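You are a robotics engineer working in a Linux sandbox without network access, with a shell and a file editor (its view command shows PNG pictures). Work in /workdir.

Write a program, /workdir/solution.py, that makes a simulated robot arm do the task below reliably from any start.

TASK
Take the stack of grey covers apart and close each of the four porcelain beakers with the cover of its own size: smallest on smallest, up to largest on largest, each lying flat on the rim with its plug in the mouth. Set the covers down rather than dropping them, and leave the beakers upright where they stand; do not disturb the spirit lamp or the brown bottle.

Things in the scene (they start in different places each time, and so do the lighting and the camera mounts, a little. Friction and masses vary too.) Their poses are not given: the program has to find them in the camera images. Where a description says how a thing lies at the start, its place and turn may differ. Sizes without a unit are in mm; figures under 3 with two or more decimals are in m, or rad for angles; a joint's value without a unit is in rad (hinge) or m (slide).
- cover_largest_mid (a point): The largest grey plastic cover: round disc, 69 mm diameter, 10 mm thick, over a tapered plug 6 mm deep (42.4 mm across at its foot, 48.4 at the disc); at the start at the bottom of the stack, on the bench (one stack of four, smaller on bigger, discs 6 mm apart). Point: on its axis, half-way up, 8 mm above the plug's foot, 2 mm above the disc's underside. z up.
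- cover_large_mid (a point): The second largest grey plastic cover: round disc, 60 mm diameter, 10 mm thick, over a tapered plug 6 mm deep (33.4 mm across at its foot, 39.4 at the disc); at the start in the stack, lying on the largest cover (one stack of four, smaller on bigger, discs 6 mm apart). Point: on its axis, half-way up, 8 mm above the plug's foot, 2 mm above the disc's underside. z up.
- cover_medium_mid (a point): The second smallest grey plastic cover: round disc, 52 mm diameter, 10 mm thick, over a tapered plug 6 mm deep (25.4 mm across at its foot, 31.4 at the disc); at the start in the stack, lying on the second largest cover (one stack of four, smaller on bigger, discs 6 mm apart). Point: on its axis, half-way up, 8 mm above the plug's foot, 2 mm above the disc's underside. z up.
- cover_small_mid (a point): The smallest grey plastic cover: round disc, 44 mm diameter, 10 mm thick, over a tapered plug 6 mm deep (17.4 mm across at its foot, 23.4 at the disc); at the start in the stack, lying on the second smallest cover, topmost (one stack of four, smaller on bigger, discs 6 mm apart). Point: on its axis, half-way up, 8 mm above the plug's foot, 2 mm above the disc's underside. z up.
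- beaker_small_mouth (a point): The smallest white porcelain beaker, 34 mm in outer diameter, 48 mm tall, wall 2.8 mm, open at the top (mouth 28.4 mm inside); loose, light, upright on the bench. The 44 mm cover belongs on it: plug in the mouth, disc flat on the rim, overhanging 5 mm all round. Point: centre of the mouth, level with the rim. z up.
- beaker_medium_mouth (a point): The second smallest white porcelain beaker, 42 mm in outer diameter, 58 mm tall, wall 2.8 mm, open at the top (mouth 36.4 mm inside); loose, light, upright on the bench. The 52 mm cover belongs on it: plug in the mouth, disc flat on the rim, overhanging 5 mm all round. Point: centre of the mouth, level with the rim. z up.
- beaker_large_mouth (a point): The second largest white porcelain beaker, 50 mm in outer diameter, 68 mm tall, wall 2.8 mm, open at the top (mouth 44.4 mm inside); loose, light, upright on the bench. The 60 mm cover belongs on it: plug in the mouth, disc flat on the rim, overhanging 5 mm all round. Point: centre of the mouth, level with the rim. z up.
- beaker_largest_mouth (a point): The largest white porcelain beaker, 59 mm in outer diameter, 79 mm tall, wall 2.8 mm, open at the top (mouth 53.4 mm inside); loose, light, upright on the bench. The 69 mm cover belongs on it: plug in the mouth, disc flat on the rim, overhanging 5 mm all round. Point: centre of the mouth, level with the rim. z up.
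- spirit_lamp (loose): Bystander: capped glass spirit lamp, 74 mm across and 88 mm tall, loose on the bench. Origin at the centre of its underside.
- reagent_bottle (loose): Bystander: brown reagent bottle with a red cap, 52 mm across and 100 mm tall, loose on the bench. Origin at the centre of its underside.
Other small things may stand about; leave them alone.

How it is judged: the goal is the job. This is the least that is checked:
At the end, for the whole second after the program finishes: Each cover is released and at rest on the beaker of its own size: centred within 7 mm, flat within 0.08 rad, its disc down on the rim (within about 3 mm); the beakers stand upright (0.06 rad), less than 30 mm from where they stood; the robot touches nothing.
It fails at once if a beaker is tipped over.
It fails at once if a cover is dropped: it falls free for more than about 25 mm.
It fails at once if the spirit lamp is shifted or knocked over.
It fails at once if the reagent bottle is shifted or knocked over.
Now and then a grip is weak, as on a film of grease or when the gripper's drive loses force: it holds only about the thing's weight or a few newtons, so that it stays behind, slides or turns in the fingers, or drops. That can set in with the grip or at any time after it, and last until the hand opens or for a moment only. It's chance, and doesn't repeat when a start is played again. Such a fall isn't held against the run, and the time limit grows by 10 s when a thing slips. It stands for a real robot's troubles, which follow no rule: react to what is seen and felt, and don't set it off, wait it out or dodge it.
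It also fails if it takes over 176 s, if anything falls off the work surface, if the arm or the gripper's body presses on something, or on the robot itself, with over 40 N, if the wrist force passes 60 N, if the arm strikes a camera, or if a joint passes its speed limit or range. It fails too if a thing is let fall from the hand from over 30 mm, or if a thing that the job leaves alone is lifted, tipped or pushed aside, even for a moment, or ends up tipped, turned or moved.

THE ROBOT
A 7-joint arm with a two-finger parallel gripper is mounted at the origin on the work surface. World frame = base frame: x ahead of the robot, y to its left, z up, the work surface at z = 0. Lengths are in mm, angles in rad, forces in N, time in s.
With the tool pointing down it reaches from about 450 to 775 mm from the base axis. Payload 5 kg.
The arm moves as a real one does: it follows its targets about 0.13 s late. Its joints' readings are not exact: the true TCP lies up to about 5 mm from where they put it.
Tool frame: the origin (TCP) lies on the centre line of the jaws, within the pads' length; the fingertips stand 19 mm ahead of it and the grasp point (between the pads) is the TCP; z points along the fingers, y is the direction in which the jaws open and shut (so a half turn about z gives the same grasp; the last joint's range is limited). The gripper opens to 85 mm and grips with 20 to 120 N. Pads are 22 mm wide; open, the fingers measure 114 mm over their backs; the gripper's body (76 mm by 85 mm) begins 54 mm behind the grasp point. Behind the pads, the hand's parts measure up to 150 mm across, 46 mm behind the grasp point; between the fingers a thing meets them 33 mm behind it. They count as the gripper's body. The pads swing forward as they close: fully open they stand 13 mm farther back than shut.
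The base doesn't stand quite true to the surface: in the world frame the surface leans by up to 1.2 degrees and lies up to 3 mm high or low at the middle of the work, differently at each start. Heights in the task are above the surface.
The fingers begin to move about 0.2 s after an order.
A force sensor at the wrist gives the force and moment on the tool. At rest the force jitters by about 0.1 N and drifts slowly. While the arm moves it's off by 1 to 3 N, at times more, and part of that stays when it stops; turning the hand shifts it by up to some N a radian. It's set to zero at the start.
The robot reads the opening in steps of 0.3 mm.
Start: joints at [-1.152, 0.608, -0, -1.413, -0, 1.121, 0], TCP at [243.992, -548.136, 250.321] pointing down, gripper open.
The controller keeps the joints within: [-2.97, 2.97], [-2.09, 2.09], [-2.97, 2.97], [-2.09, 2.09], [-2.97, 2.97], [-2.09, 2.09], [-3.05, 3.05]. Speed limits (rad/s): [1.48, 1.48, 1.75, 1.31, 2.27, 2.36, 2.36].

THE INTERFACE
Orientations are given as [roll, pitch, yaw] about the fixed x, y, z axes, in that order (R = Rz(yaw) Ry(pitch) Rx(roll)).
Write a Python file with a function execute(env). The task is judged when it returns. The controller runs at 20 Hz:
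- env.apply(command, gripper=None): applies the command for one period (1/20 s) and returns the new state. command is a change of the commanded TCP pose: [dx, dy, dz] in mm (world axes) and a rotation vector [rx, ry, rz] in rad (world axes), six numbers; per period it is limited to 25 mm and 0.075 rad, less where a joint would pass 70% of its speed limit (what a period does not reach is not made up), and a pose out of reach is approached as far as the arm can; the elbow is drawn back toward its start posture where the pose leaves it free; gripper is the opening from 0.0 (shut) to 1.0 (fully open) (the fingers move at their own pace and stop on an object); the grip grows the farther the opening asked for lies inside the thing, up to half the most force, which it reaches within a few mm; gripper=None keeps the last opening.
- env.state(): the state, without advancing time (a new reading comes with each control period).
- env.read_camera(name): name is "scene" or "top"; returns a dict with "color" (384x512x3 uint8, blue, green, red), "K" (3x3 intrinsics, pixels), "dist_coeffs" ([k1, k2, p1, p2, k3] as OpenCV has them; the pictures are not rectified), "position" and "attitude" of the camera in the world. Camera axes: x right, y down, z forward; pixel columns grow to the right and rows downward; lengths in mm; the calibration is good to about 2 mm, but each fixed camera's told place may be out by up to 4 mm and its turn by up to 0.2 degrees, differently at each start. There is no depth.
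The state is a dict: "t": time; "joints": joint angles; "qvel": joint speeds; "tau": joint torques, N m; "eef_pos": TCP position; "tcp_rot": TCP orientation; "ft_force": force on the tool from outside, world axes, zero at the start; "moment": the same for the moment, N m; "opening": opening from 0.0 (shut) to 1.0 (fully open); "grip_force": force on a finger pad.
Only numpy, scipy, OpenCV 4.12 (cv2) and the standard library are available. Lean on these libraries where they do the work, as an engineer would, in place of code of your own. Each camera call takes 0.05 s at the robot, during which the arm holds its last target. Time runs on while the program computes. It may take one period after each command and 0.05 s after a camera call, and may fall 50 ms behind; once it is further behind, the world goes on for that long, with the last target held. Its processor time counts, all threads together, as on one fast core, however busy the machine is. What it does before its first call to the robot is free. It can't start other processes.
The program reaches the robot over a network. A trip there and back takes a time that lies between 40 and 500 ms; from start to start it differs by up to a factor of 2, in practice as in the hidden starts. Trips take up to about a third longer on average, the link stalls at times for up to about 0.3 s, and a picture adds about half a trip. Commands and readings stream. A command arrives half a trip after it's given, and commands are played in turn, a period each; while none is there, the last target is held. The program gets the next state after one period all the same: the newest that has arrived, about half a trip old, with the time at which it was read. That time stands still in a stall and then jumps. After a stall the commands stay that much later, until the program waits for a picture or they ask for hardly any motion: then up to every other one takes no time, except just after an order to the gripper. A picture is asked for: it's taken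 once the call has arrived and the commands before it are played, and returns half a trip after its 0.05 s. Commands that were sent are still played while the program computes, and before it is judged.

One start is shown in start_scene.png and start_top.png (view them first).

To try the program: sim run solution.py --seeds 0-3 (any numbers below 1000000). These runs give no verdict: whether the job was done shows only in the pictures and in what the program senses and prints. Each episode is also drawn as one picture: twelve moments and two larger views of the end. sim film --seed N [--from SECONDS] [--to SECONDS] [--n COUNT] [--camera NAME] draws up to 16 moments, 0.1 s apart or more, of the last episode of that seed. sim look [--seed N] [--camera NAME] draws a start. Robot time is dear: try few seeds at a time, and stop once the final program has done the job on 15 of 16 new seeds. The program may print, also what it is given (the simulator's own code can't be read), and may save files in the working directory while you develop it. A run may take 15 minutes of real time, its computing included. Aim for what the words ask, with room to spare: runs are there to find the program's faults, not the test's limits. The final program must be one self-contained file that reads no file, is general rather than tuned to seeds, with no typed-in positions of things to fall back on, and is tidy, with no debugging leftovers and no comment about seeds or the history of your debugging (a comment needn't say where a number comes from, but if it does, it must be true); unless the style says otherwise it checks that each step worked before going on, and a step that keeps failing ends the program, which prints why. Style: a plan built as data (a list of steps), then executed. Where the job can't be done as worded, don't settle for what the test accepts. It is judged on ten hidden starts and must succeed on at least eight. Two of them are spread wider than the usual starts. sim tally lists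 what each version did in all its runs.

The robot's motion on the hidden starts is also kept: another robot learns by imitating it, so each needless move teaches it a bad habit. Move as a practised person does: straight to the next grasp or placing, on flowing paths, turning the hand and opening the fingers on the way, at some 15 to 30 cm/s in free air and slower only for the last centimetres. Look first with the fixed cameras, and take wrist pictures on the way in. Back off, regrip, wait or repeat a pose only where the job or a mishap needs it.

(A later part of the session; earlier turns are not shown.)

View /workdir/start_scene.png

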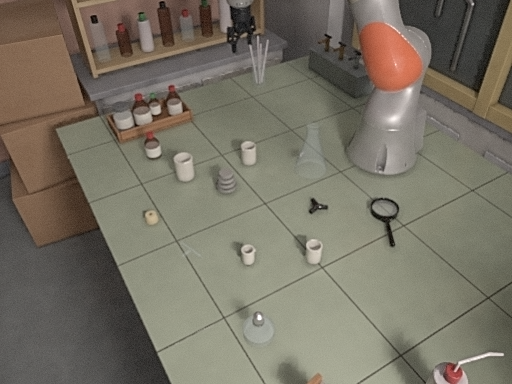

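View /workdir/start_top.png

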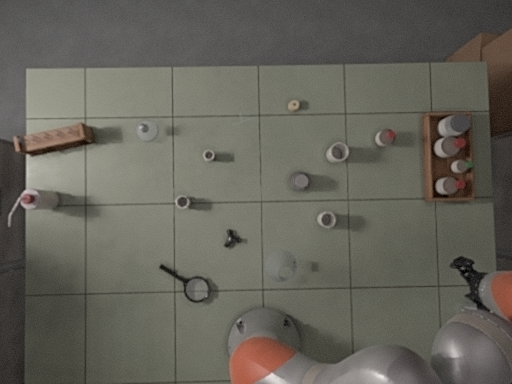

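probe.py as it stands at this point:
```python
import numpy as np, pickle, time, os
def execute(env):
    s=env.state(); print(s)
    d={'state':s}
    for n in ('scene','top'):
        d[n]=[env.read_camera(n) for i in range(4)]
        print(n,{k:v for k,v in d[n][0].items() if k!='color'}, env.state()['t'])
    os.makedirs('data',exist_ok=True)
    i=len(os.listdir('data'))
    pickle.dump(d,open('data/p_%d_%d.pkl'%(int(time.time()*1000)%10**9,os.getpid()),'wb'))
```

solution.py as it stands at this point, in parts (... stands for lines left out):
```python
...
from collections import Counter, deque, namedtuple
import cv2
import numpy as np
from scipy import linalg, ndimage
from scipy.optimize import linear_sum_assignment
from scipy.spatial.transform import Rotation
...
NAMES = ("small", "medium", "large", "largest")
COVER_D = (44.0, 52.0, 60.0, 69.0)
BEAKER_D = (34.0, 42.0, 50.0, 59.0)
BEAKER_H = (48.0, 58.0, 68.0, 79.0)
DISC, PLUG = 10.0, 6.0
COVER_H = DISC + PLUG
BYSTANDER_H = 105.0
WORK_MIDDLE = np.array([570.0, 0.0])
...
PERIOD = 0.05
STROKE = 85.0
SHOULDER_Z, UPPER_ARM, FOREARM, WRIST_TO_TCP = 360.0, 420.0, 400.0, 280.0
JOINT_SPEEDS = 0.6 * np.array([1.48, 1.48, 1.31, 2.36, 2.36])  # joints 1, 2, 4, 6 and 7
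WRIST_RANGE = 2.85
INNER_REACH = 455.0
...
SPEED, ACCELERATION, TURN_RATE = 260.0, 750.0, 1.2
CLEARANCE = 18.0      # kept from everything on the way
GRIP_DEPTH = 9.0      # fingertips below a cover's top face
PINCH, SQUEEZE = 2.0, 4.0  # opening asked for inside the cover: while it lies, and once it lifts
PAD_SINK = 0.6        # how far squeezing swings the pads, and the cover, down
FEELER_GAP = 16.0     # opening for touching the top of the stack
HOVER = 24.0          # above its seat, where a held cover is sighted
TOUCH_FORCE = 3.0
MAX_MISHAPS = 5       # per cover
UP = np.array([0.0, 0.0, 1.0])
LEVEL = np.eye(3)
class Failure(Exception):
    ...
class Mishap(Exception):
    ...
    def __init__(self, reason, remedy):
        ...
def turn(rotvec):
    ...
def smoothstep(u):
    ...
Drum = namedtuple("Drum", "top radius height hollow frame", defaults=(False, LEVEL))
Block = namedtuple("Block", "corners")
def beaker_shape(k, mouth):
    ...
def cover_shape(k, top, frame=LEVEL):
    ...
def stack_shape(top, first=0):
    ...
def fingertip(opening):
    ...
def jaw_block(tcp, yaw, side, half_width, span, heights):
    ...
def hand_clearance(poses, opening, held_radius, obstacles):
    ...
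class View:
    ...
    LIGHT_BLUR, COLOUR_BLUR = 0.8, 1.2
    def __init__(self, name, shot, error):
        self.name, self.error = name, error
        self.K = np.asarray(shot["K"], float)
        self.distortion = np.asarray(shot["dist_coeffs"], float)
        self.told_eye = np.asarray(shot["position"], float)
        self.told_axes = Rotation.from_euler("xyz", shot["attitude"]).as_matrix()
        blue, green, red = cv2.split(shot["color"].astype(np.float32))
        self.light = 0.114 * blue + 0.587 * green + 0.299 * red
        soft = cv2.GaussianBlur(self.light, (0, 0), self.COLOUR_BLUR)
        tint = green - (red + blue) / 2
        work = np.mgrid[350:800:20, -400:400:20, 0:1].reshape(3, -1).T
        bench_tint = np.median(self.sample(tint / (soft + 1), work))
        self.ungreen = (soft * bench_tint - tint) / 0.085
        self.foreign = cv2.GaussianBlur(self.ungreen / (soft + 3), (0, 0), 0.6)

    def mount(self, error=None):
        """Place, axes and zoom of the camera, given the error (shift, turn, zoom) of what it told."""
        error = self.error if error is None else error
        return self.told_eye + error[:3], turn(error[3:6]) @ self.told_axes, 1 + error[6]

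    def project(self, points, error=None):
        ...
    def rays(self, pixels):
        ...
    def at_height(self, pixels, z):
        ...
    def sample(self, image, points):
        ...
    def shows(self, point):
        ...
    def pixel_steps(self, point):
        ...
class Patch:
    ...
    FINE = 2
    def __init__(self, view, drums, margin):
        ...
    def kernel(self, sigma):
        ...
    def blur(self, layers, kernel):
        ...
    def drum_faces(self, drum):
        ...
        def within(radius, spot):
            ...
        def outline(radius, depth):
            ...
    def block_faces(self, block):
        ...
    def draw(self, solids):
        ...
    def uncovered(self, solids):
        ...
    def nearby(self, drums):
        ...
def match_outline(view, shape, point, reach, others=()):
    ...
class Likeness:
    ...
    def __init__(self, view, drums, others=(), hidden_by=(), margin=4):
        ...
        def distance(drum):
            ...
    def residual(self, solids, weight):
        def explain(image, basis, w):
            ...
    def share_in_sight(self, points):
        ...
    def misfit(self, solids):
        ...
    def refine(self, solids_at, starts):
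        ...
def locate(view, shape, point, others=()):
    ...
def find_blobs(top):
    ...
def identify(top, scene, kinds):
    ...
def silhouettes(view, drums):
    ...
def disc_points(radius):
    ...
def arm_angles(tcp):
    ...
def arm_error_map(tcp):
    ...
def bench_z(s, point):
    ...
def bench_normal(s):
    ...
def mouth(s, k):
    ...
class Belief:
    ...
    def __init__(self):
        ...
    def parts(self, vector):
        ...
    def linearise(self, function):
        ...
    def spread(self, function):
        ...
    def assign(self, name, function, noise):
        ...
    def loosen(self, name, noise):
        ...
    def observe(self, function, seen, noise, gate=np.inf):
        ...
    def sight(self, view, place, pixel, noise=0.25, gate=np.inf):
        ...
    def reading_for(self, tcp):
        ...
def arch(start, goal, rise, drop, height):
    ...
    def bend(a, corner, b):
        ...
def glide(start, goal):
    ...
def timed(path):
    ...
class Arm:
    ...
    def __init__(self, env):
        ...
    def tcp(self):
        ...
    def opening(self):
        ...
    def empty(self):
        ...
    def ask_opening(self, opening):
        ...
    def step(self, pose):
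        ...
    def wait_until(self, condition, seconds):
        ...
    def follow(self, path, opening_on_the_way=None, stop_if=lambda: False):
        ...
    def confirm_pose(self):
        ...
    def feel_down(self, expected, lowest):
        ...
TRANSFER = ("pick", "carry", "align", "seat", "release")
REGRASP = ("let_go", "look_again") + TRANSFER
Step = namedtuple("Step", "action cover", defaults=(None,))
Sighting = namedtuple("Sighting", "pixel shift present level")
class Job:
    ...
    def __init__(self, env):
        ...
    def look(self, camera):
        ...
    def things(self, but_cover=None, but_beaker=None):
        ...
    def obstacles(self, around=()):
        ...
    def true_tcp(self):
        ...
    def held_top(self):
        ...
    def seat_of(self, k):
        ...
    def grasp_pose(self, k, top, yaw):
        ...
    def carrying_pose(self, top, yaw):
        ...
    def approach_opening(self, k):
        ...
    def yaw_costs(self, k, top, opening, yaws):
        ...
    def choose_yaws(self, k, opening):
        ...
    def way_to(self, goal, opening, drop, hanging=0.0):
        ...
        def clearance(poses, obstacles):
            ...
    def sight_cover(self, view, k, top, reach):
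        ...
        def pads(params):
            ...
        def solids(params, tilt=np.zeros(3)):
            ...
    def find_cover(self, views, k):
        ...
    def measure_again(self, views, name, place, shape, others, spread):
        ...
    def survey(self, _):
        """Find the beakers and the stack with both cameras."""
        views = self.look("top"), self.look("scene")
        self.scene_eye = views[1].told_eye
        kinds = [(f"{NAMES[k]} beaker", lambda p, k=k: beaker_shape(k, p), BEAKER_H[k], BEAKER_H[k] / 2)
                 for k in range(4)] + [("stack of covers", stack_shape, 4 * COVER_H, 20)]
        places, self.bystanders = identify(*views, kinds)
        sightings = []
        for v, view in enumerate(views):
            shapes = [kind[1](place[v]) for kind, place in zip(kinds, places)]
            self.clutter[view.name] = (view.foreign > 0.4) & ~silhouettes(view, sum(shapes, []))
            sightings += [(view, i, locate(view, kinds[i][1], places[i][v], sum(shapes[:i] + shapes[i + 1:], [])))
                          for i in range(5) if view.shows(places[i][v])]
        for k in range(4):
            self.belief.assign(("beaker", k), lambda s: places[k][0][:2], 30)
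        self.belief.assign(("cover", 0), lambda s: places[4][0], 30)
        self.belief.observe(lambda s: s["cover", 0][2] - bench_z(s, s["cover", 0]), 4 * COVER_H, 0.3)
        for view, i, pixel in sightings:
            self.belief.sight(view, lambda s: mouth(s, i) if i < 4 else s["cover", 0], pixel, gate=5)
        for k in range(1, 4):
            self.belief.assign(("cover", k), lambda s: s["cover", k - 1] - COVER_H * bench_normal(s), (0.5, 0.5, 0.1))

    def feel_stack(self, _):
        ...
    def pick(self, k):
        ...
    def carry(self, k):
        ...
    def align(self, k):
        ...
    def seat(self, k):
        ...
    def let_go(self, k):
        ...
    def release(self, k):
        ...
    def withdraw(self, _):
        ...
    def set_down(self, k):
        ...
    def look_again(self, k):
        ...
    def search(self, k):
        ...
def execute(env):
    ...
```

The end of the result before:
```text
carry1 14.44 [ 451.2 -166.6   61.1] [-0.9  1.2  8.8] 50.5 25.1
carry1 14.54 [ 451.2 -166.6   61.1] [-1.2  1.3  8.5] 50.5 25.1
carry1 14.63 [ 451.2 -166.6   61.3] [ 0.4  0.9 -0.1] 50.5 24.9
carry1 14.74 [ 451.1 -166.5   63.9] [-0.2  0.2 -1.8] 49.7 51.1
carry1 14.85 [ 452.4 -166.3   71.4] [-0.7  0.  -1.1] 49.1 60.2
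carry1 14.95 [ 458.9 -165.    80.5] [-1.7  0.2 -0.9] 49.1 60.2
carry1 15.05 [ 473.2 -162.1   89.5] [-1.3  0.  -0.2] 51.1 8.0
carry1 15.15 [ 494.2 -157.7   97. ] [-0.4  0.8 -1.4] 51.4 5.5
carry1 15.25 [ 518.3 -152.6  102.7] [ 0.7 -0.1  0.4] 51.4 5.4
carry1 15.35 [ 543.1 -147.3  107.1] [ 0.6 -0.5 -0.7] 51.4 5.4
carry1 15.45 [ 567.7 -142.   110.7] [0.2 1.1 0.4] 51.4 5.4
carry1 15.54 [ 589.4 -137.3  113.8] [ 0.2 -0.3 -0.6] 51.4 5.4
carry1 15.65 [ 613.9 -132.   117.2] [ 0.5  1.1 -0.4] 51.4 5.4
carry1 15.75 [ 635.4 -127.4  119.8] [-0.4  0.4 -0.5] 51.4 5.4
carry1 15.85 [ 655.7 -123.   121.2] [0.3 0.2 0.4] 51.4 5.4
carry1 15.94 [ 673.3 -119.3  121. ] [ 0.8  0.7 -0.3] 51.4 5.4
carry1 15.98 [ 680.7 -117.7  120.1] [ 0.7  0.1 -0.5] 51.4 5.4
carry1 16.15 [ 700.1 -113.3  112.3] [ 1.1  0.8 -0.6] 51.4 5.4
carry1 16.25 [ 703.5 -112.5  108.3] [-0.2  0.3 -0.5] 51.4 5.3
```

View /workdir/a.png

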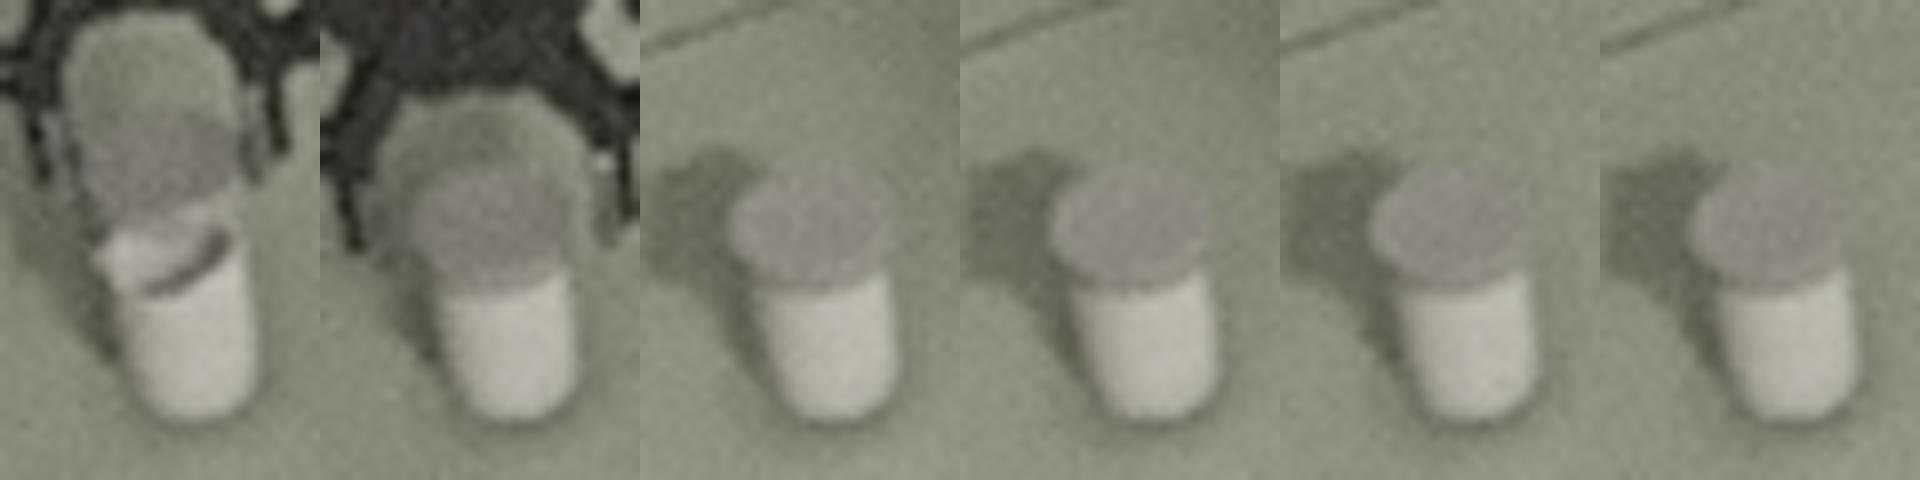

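```bash
cd /workdir; sim film --seed 4 --from 16 --to 20.6 --n 8; ls -t pics | head -2; python3 -c "
import cv2
a=cv2.imread('pics/film_18_4.png');print(a.shape);cv2.imwrite('a.png',cv2.resize(a[675:,:],None,fx=1.6,fy=1.6,interpolation=cv2.INTER_CUBIC))"
```

View /workdir/a.png

```text
picture: /workdir/pics/part_0_4.png
part_0_4.png
film_18_6.png
(1125, 1200, 3)
```

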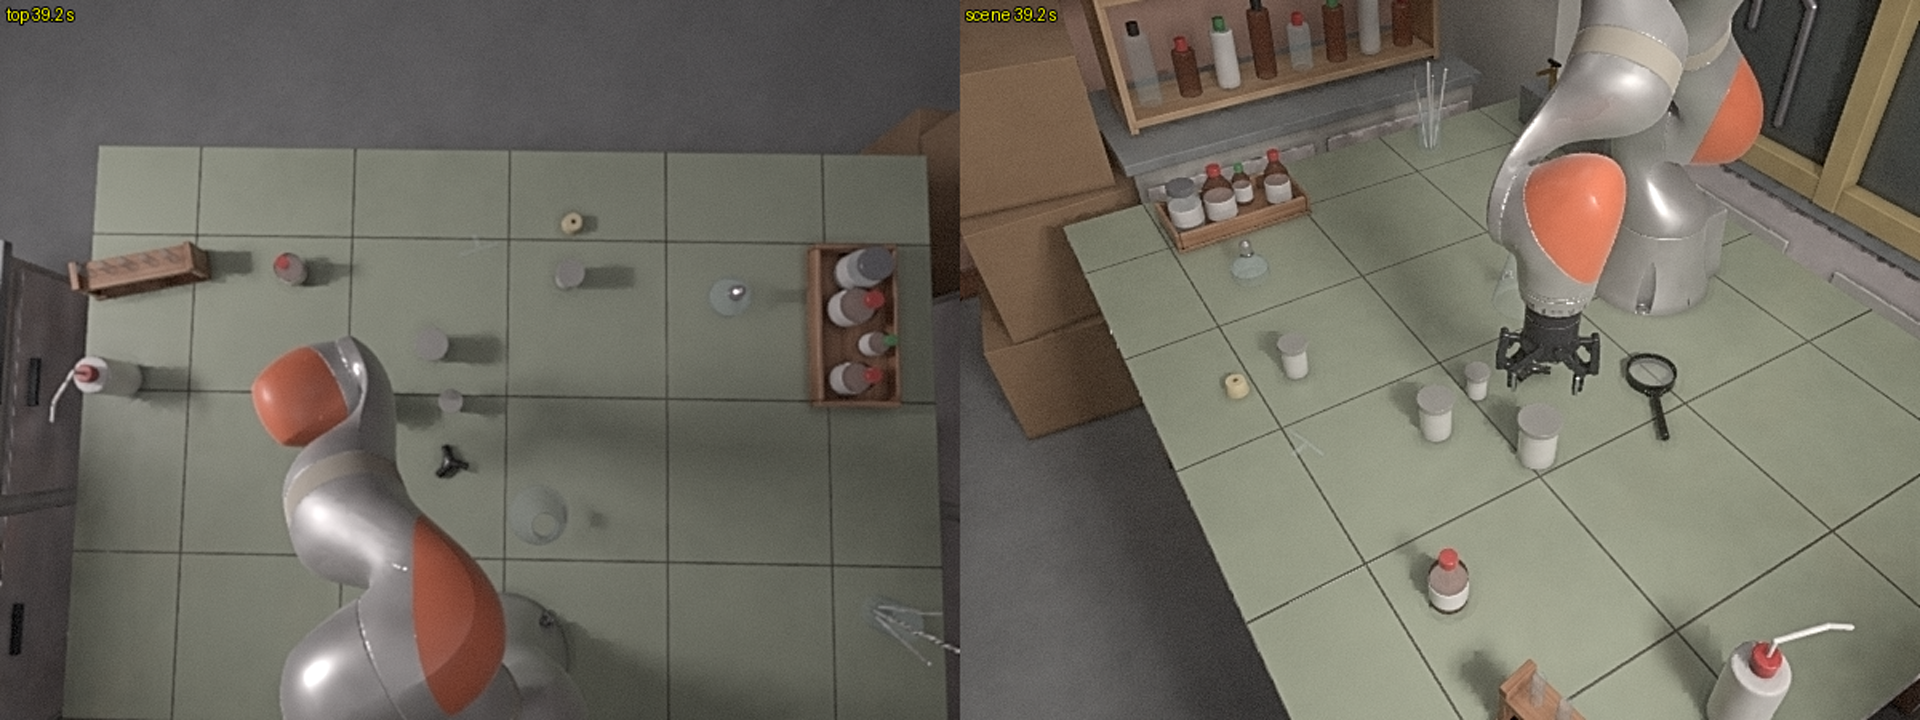

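```bash
cd /workdir; cat > probe.py <<'E'
import pickle
def execute(env):
    d={'state':env.state()}
    for n in ('top','scene'): d[n]=[env.read_camera(n)]
    i=int(d['top'][0]['position'][0]*1000)
    pickle.dump(d,open('data/s_%d.pkl'%i,'wb')); print(i)
E
sim run probe.py --seeds 8-27 | grep -vE "peaks|printed" | tr '\n' ' '
python3 - <<'E'
s=open('solution.py').read()
def rep(a,b):
    global s
    assert s.count(a)==1,(s.count(a),a)
    s=s.replace(a,b)
def between(a,b,new):
    global s
    i=s.index(a);j=s.index(b,i);s=s[:i]+new+s[j:]
between("        work = np.mgrid","        self.foreign =","""        self.ungreen = (soft * self.bench_tint(tint / (soft + 1)) - tint) / 0.085
""")
rep('''    def mount(self''','''    def bench_tint(self, tint):
        """The bench's own tint at each pixel; it changes gently with the lighting."""
        def terms(u, v):
            return np.stack([u ** 0, u, v, u * u, u * v, v * v], -1)

        work = np.mgrid[300:821:20, -520:521:20, 0:1].reshape(3, -1).T
        pixels, size = self.project(work), np.array(tint.shape[::-1])
        within = np.all((pixels > 0) & (pixels < size - 1), axis=1)
        pixels, seen = pixels[within], self.sample(tint, work[within])
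        basis, expected = terms(*(pixels / size).T), np.median(seen)
        for tolerance in (0.025, 0.015, 0.01):
            bench = np.abs(seen - expected) < tolerance
            amounts = np.linalg.lstsq(basis[bench], seen[bench], rcond=None)[0]
            expected = basis @ amounts
        coarse = terms(*np.meshgrid(*2 * [(np.arange(32) + 0.5) / 32])) @ amounts
        return cv2.resize(coarse.clip(expected.min(), expected.max()).astype(np.float32), tuple(size))

    def mount(self''')
open('solution.py','w').write(s)
E
cat > t4.py <<'E'
import pickle,glob,solution,time
from solution import *
np.set_printoptions(precision=2,suppress=True,linewidth=200)
C=[]
def lsa(c): C.append(c.copy()); return linear_sum_assignment(c)
solution.linear_sum_assignment=lsa
kinds = [(f"{NAMES[k]} beaker", lambda p, k=k: beaker_shape(k, p), BEAKER_H[k], BEAKER_H[k] / 2) for k in range(4)] + [("stack of covers", stack_shape, 4 * COVER_H, 20)]
ims=[]
for f in sorted(glob.glob('data/s*.pkl')):
    d=pickle.load(open(f,'rb'));t=time.process_time()
    top,scene=[View(n,d[n][0],np.zeros(7)) for n in('top','scene')]
    try: pl,rest=identify(top,scene,kinds)
    except Failure as e: print(f,e,C[-1]);continue
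    c=C[-1];r,j=linear_sum_assignment(c);m=[]
    for i in range(5):
        x=c.copy();x[i,j[i]]=9;a,b=linear_sum_assignment(x);m.append(x[a,b].sum()-c[r,j].sum())
    print(f,c[r,j],'margin',np.array(m),f'{time.process_time()-t:.2f}',[int(np.hypot(*p[0][:2])) for p in pl],[(int(b.top[0]),int(b.top[1]),int(b.radius),int(b.top[2])) for b in rest if abs(b.top[1])<560])
    im=np.hstack([d['top'][0]['color'][70:270,90:420],cv2.cvtColor((64+128*top.foreign).clip(0,255).astype('uint8'),8)[70:270,90:420]]).copy()
    for i,p in enumerate(pl): cv2.putText(im,'smlLS'[i],tuple((top.project(p[0])[0]-(80,75)).astype(int)),0,.5,(0,255,255),1)
    ims.append(im)
ims+=[0*ims[0]]*(-len(ims)%3)
cv2.imwrite('a.png',np.vstack([np.hstack(ims[i:i+3]) for i in range(0,len(ims),3)]))
E
OPENBLAS_NUM_THREADS=1 python3 t4.py
```

View /workdir/a.png

```text
seed 8: ran (1.85 s)     452584 seed 9: ran (1.72 s)     440632 seed 10: ran (1.69 s)     468558 seed 11: ran (1.85 s)     408934 seed 12: ran (1.76 s)     412853 seed 13: ran (1.82 s)     464002 seed 14: ran (1.79 s)     430329 seed 15: ran (1.81 s)     413290 seed 16: ran (1.73 s)     427499 seed 17: ran (1.73 s)     444961 seed 18: ran (1.67 s)     408074 seed 19: ran (1.78 s)     427809 seed 20: ran (1.86 s)     427304 seed 21: ran (1.67 s)     469455 seed 22: ran (1.76 s)     429436 seed 23: ran (1.72 s)     424560 seed 24: ran (1.8 s)     417194 seed 25: ran (1.67 s)     442417 seed 26: ran (1.84 s)     455254 seed 27: ran (1.78 s)     402341 20 run data/s0.pkl [0.05 0.1  0.18 0.08 0.03] margin [0.2  0.2  0.22 0.22 0.22] 0.26 [663, 689, 547, 424, 511] [(718, 412, 22, 105), (712, -374, 36, 105), (358, 106, 15, 105)]
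data/s1.pkl [0.07 0.06 0.05 0.05 0.04] margin [0.27 0.18 0.17 0.22 0.17] 0.18 [626, 552, 461, 504, 713] [(715, 453, 34, 105), (670, -398, 17, 105)]
data/s2.pkl [0.05 0.05 0.06 0.04 0.04] margin [0.17 0.17 0.17 0.24 0.21] 0.24 [451, 579, 645, 435, 649] [(710, 406, 20, 105), (710, 403, 20, 105), (707, -361, 35, 105), (360, 104, 18, 105)]
data/s3.pkl [0.06 0.06 0.04 0.05 0.03] margin [0.17 0.17 0.19 0.21 0.19] 0.46 [559, 582, 562, 641, 469] [(713, -436, 35, 105), (693, 371, 17, 105), (356, 103, 17, 105)]
data/s4.pkl [0.05 0.04 0.06 0.08 0.04] margin [0.19 0.19 0.2  0.22 0.21] 0.31 [476, 715, 588, 536, 480] [(710, 411, 35, 105), (675, -420, 23, 105), (356, 107, 18, 105)]
data/s5.pkl [0.04 0.04 0.06 0.05 0.04] margin [0.2  0.16 0.16 0.19 0.12] 0.23 [476, 511, 645, 691, 639] [(691, -390, 30, 105), (682, 418, 34, 105), (355, 101, 17, 105)]
data/s6.pkl [0.05 0.08 0.07 0.14 0.13] margin [0.19 0.17 0.15 0.2  0.15] 0.18 [565, 433, 600, 699, 555] [(733, -405, 21, 105), (695, 388, 35, 105)]
data/s7.pkl [0.16 0.13 0.06 0.05 0.05] margin [0.24 0.23 0.16 0.22 0.16] 0.73 [585, 724, 535, 593, 567] [(741, -381, 37, 105), (719, 355, 17, 105), (715, 354, 17, 105), (360, 102, 18, 105)]
data/s_402341.pkl [0.05 0.06 0.05 0.06 0.08] margin [0.25 0.19 0.15 0.18 0.07] 0.30 [647, 483, 496, 698, 605] [(714, 398, 30, 105), (687, -390, 37, 105), (357, 98, 17, 105)]
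data/s_408074.pkl [0.05 0.04 0.04 0.06 0.04] margin [0.21 0.18 0.18 0.18 0.15] 0.55 [711, 528, 551, 573, 715] [(724, 416, 23, 105), (669, -434, 38, 105), (355, 103, 17, 105)]
data/s_408934.pkl [0.05 0.05 0.05 0.05 0.04] margin [0.18 0.18 0.15 0.2  0.15] 0.30 [488, 557, 575, 619, 442] [(670, -408, 35, 105), (645, 440, 20, 105), (351, 103, 17, 105)]
data/s_412853.pkl [0.04 0.06 0.07 0.04 0.07] margin [0.23 0.18 0.18 0.19 0.18] 0.18 [641, 712, 680, 494, 544] [(714, -387, 37, 105), (355, 106, 15, 105)]
data/s_413290.pkl [0.06 0.05 0.06 0.06 0.05] margin [0.2  0.18 0.18 0.17 0.17] 0.20 [512, 663, 691, 612, 450] [(654, -417, 36, 105)]
data/s_417194.pkl [0.05 0.05 0.08 0.05 0.05] margin [0.23 0.14 0.14 0.24 0.15] 0.30 [621, 534, 552, 614, 650] [(695, 454, 34, 105), (665, -390, 29, 105), (351, 110, 18, 105)]
data/s_424560.pkl [0.06 0.06 0.06 0.05 0.08] margin [0.24 0.17 0.14 0.2  0.14] 0.20 [695, 524, 517, 668, 519] [(742, -425, 26, 105), (675, 400, 34, 105), (357, 103, 17, 105)]
data/s_427304.pkl [0.06 0.04 0.07 0.05 0.4 ] margin [0.25 0.17 0.1  0.2  0.1 ] 0.22 [486, 701, 650, 425, 676] [(662, 363, 34, 105)]
data/s_427499.pkl [0.06 0.05 0.05 0.04 0.03] margin [0.25 0.19 0.19 0.19 0.19] 0.31 [545, 525, 624, 520, 519] [(655, -402, 21, 105), (671, 450, 34, 105), (352, 99, 17, 105)]
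data/s_427809.pkl [0.05 0.18 0.44 0.08 0.05] margin [0.13 0.02 0.02 0.16 0.11] 0.19 [638, 687, 842, 569, 491] [(667, -424, 35, 105), (214, 251, 15, 105)]
data/s_429436.pkl [0.15 0.07 0.11 0.16 0.07] margin [0.22 0.2  0.16 0.17 0.16] 0.26 [497, 687, 437, 670, 567] [(717, 417, 36, 105), (700, -362, 21, 105), (356, 101, 15, 105)]
data/s_430329.pkl [0.05 0.05 0.06 0.05 0.04] margin [0.2  0.14 0.14 0.19 0.19] 0.19 [542, 546, 526, 648, 540] [(737, 418, 20, 105), (695, -417, 37, 105), (352, 105, 17, 105)]
data/s_440632.pkl [0.05 0.05 0.03 0.05 0.04] margin [0.26 0.16 0.16 0.21 0.21] 0.35 [552, 455, 613, 657, 642] [(711, 375, 34, 105), (685, -406, 28, 105), (359, 105, 17, 105)]
data/s_442417.pkl the small beaker is not to be seen [[0.66 9.   0.54 0.81 1.28]
 [0.73 9.   0.24 0.69 1.24]
 [0.72 9.   0.08 0.52 1.19]
 [0.97 9.   0.11 0.39 1.29]
 [0.81 9.   0.05 0.41 1.37]]
data/s_444961.pkl [0.11 0.03 0.08 0.08 0.04] margin [0.27 0.19 0.17 0.17 0.17] 0.49 [589, 564, 659, 521, 654] [(673, 416, 15, 105), (649, -405, 35, 105)]
data/s_452584.pkl [0.05 0.09 0.05 0.1  0.04] margin [0.15 0.15 0.18 0.17 0.17] 0.23 [427, 600, 597, 620, 450] [(697, 371, 35, 105), (639, -378, 18, 105), (358, 100, 17, 105)]
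data/s_455254.pkl [0.06 0.06 0.04 0.05 0.03] margin [0.16 0.16 0.18 0.23 0.15] 0.19 [487, 563, 621, 575, 561] [(684, -407, 37, 105), (658, 394, 22, 105), (349, 107, 15, 105)]
data/s_464002.pkl [0.05 0.05 0.04 0.05 0.05] margin [0.21 0.16 0.16 0.17 0.18] 0.22 [643, 431, 601, 677, 587] [(686, 400, 34, 105), (643, -364, 17, 105)]
data/s_468558.pkl [0.09 0.04 0.08 0.18 0.06] margin [0.23 0.19 0.16 0.13 0.13] 0.20 [629, 682, 646, 657, 534] [(676, 400, 18, 105), (656, -394, 35, 105)]
data/s_469455.pkl [0.07 0.04 0.09 0.07 0.05] margin [0.18 0.18 0.18 0.2  0.2 ] 0.25 [628, 623, 668, 513, 461] [(727, -440, 25, 105), (678, 416, 32, 105)]
```

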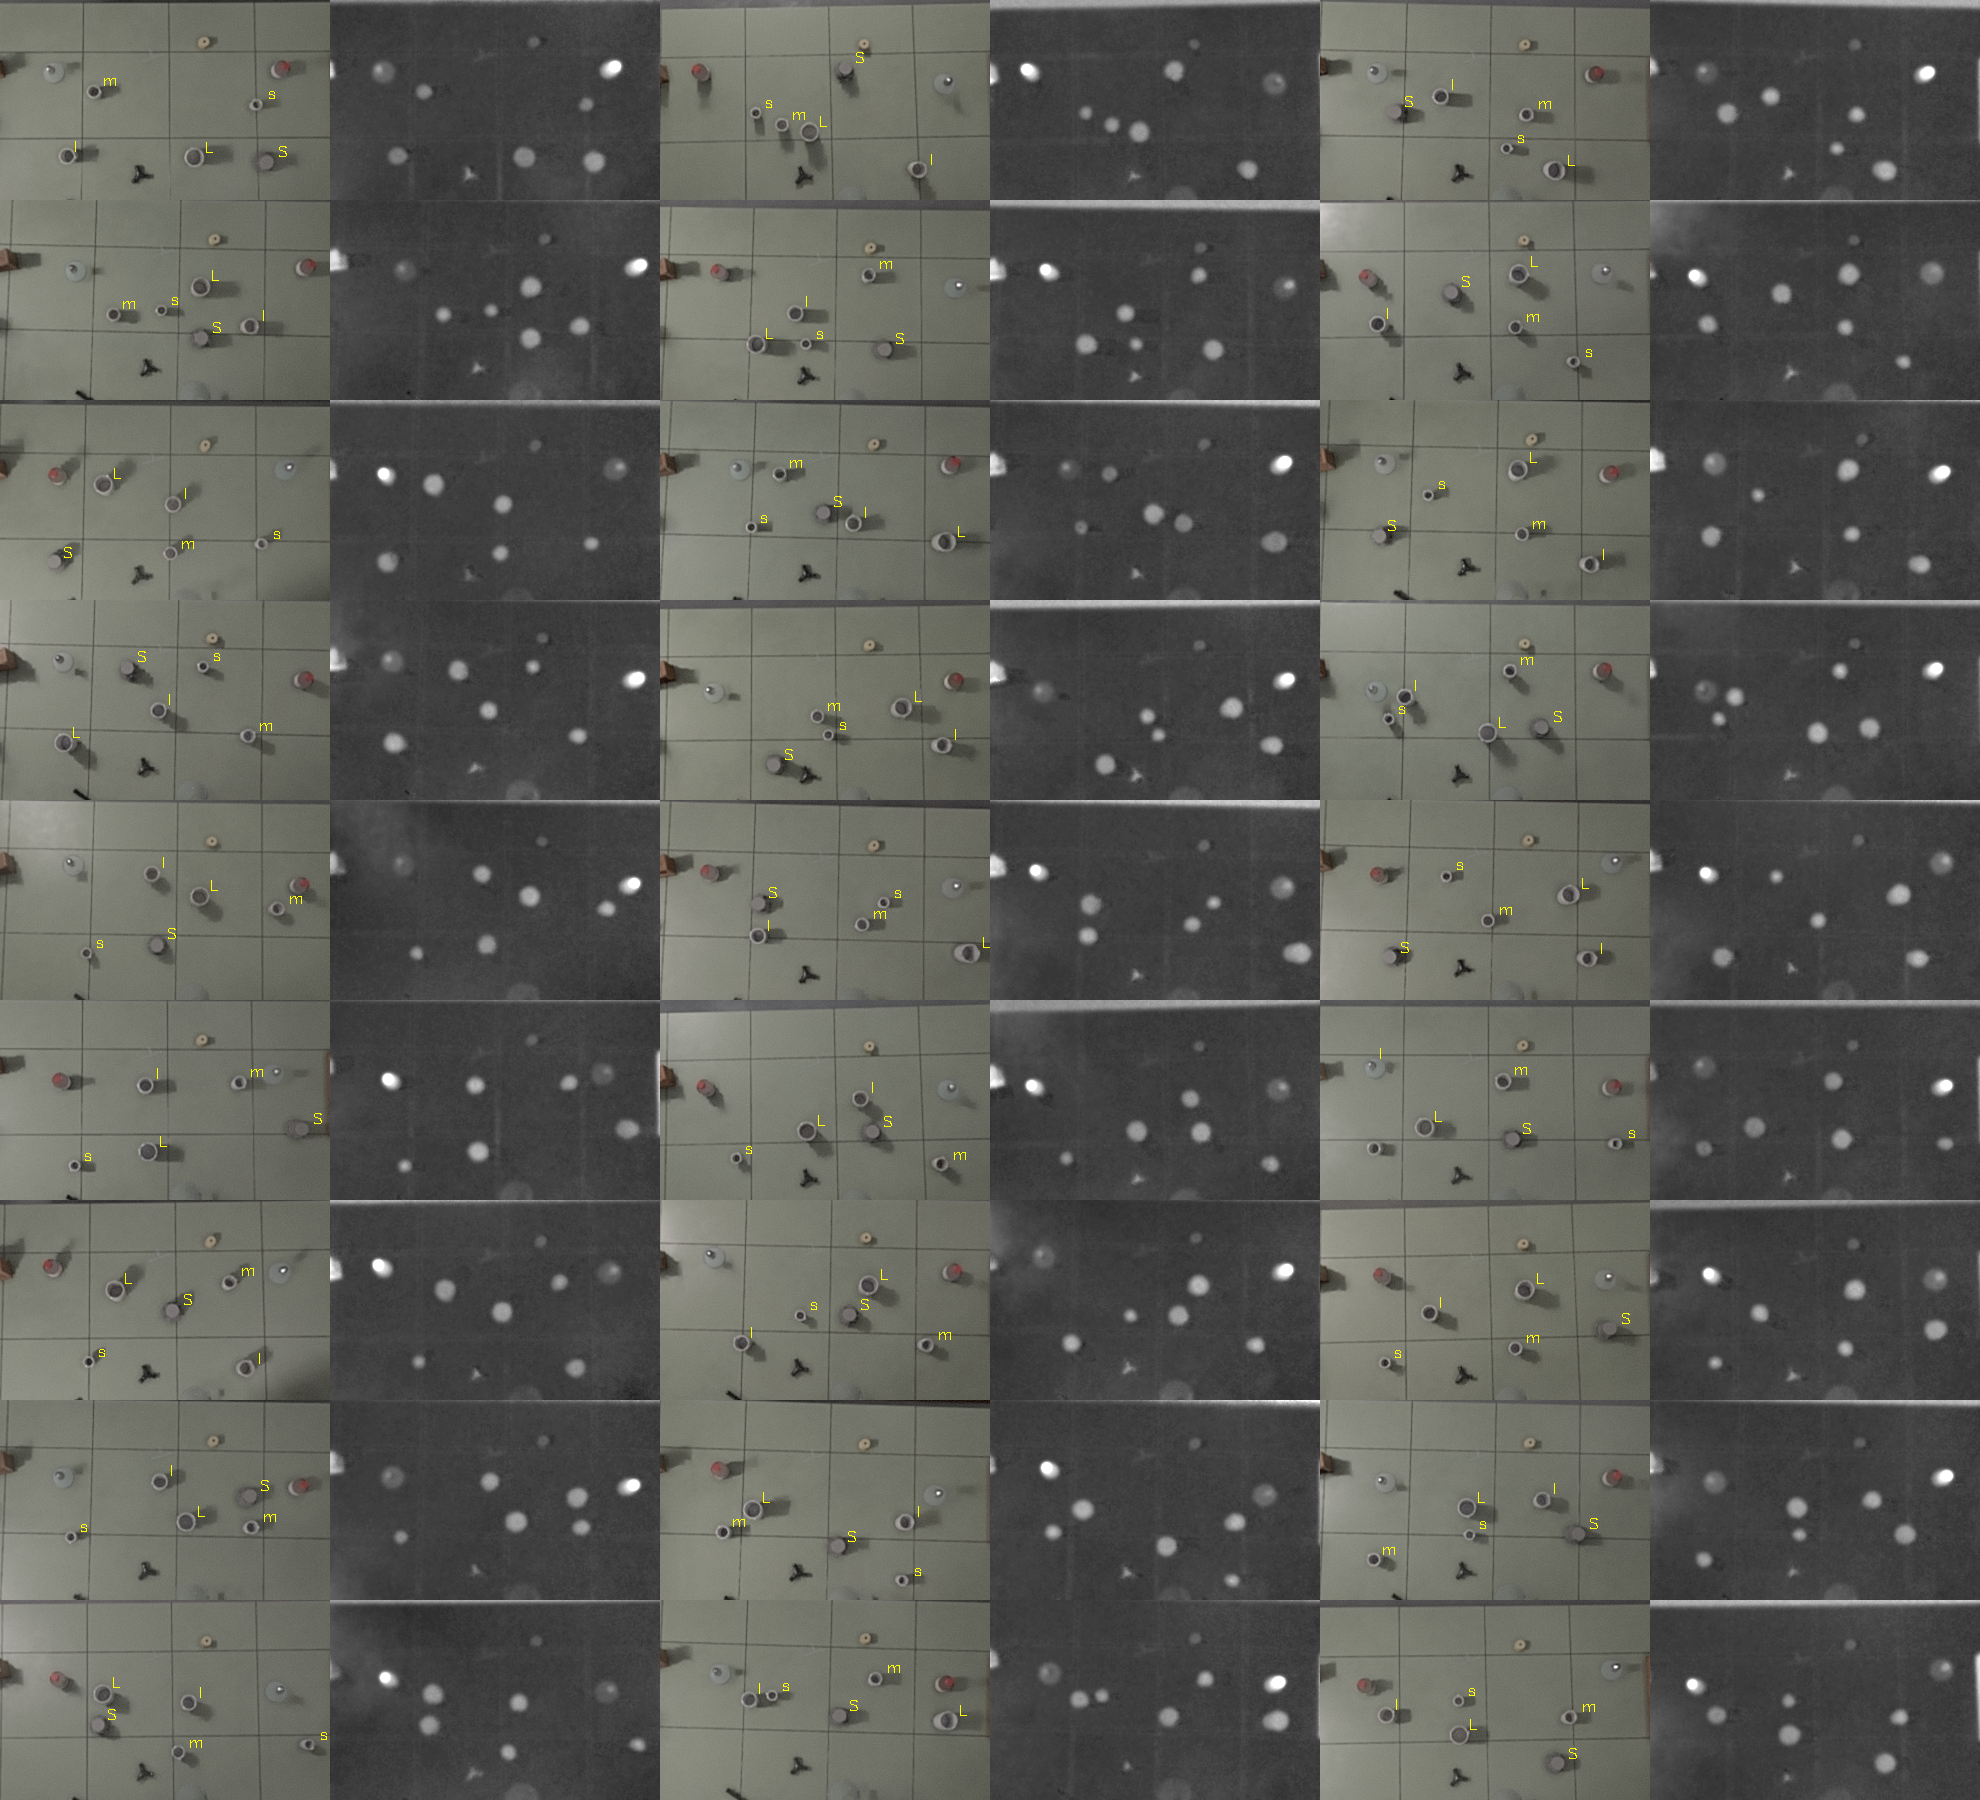

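```bash
cd /workdir; cat > v6.py <<'E'
import pickle,sys
from solution import *
rows=[]
for f in sys.argv[1:]:
    d=pickle.load(open(f'data/{f}.pkl','rb'));r=[]
    for n,w in(('top',np.s_[70:290,90:420]),('scene',np.s_[80:380,90:420])):
        v=View(n,d[n][0],np.zeros(7))
        for a in (d[n][0]['color'],cv2.cvtColor((64+128*v.foreign).clip(0,255).astype('uint8'),8)):
            a=a[w];r.append(np.pad(a,((0,300-len(a)),(0,0),(0,0))))
    rows.append(np.hstack(r))
cv2.imwrite('a.png',cv2.resize(np.vstack(rows),None,fx=1.5,fy=1.5,interpolation=cv2.INTER_CUBIC))
E
python3 v6.py s_442417 s_427809 s_427304
```

View /workdir/a.png

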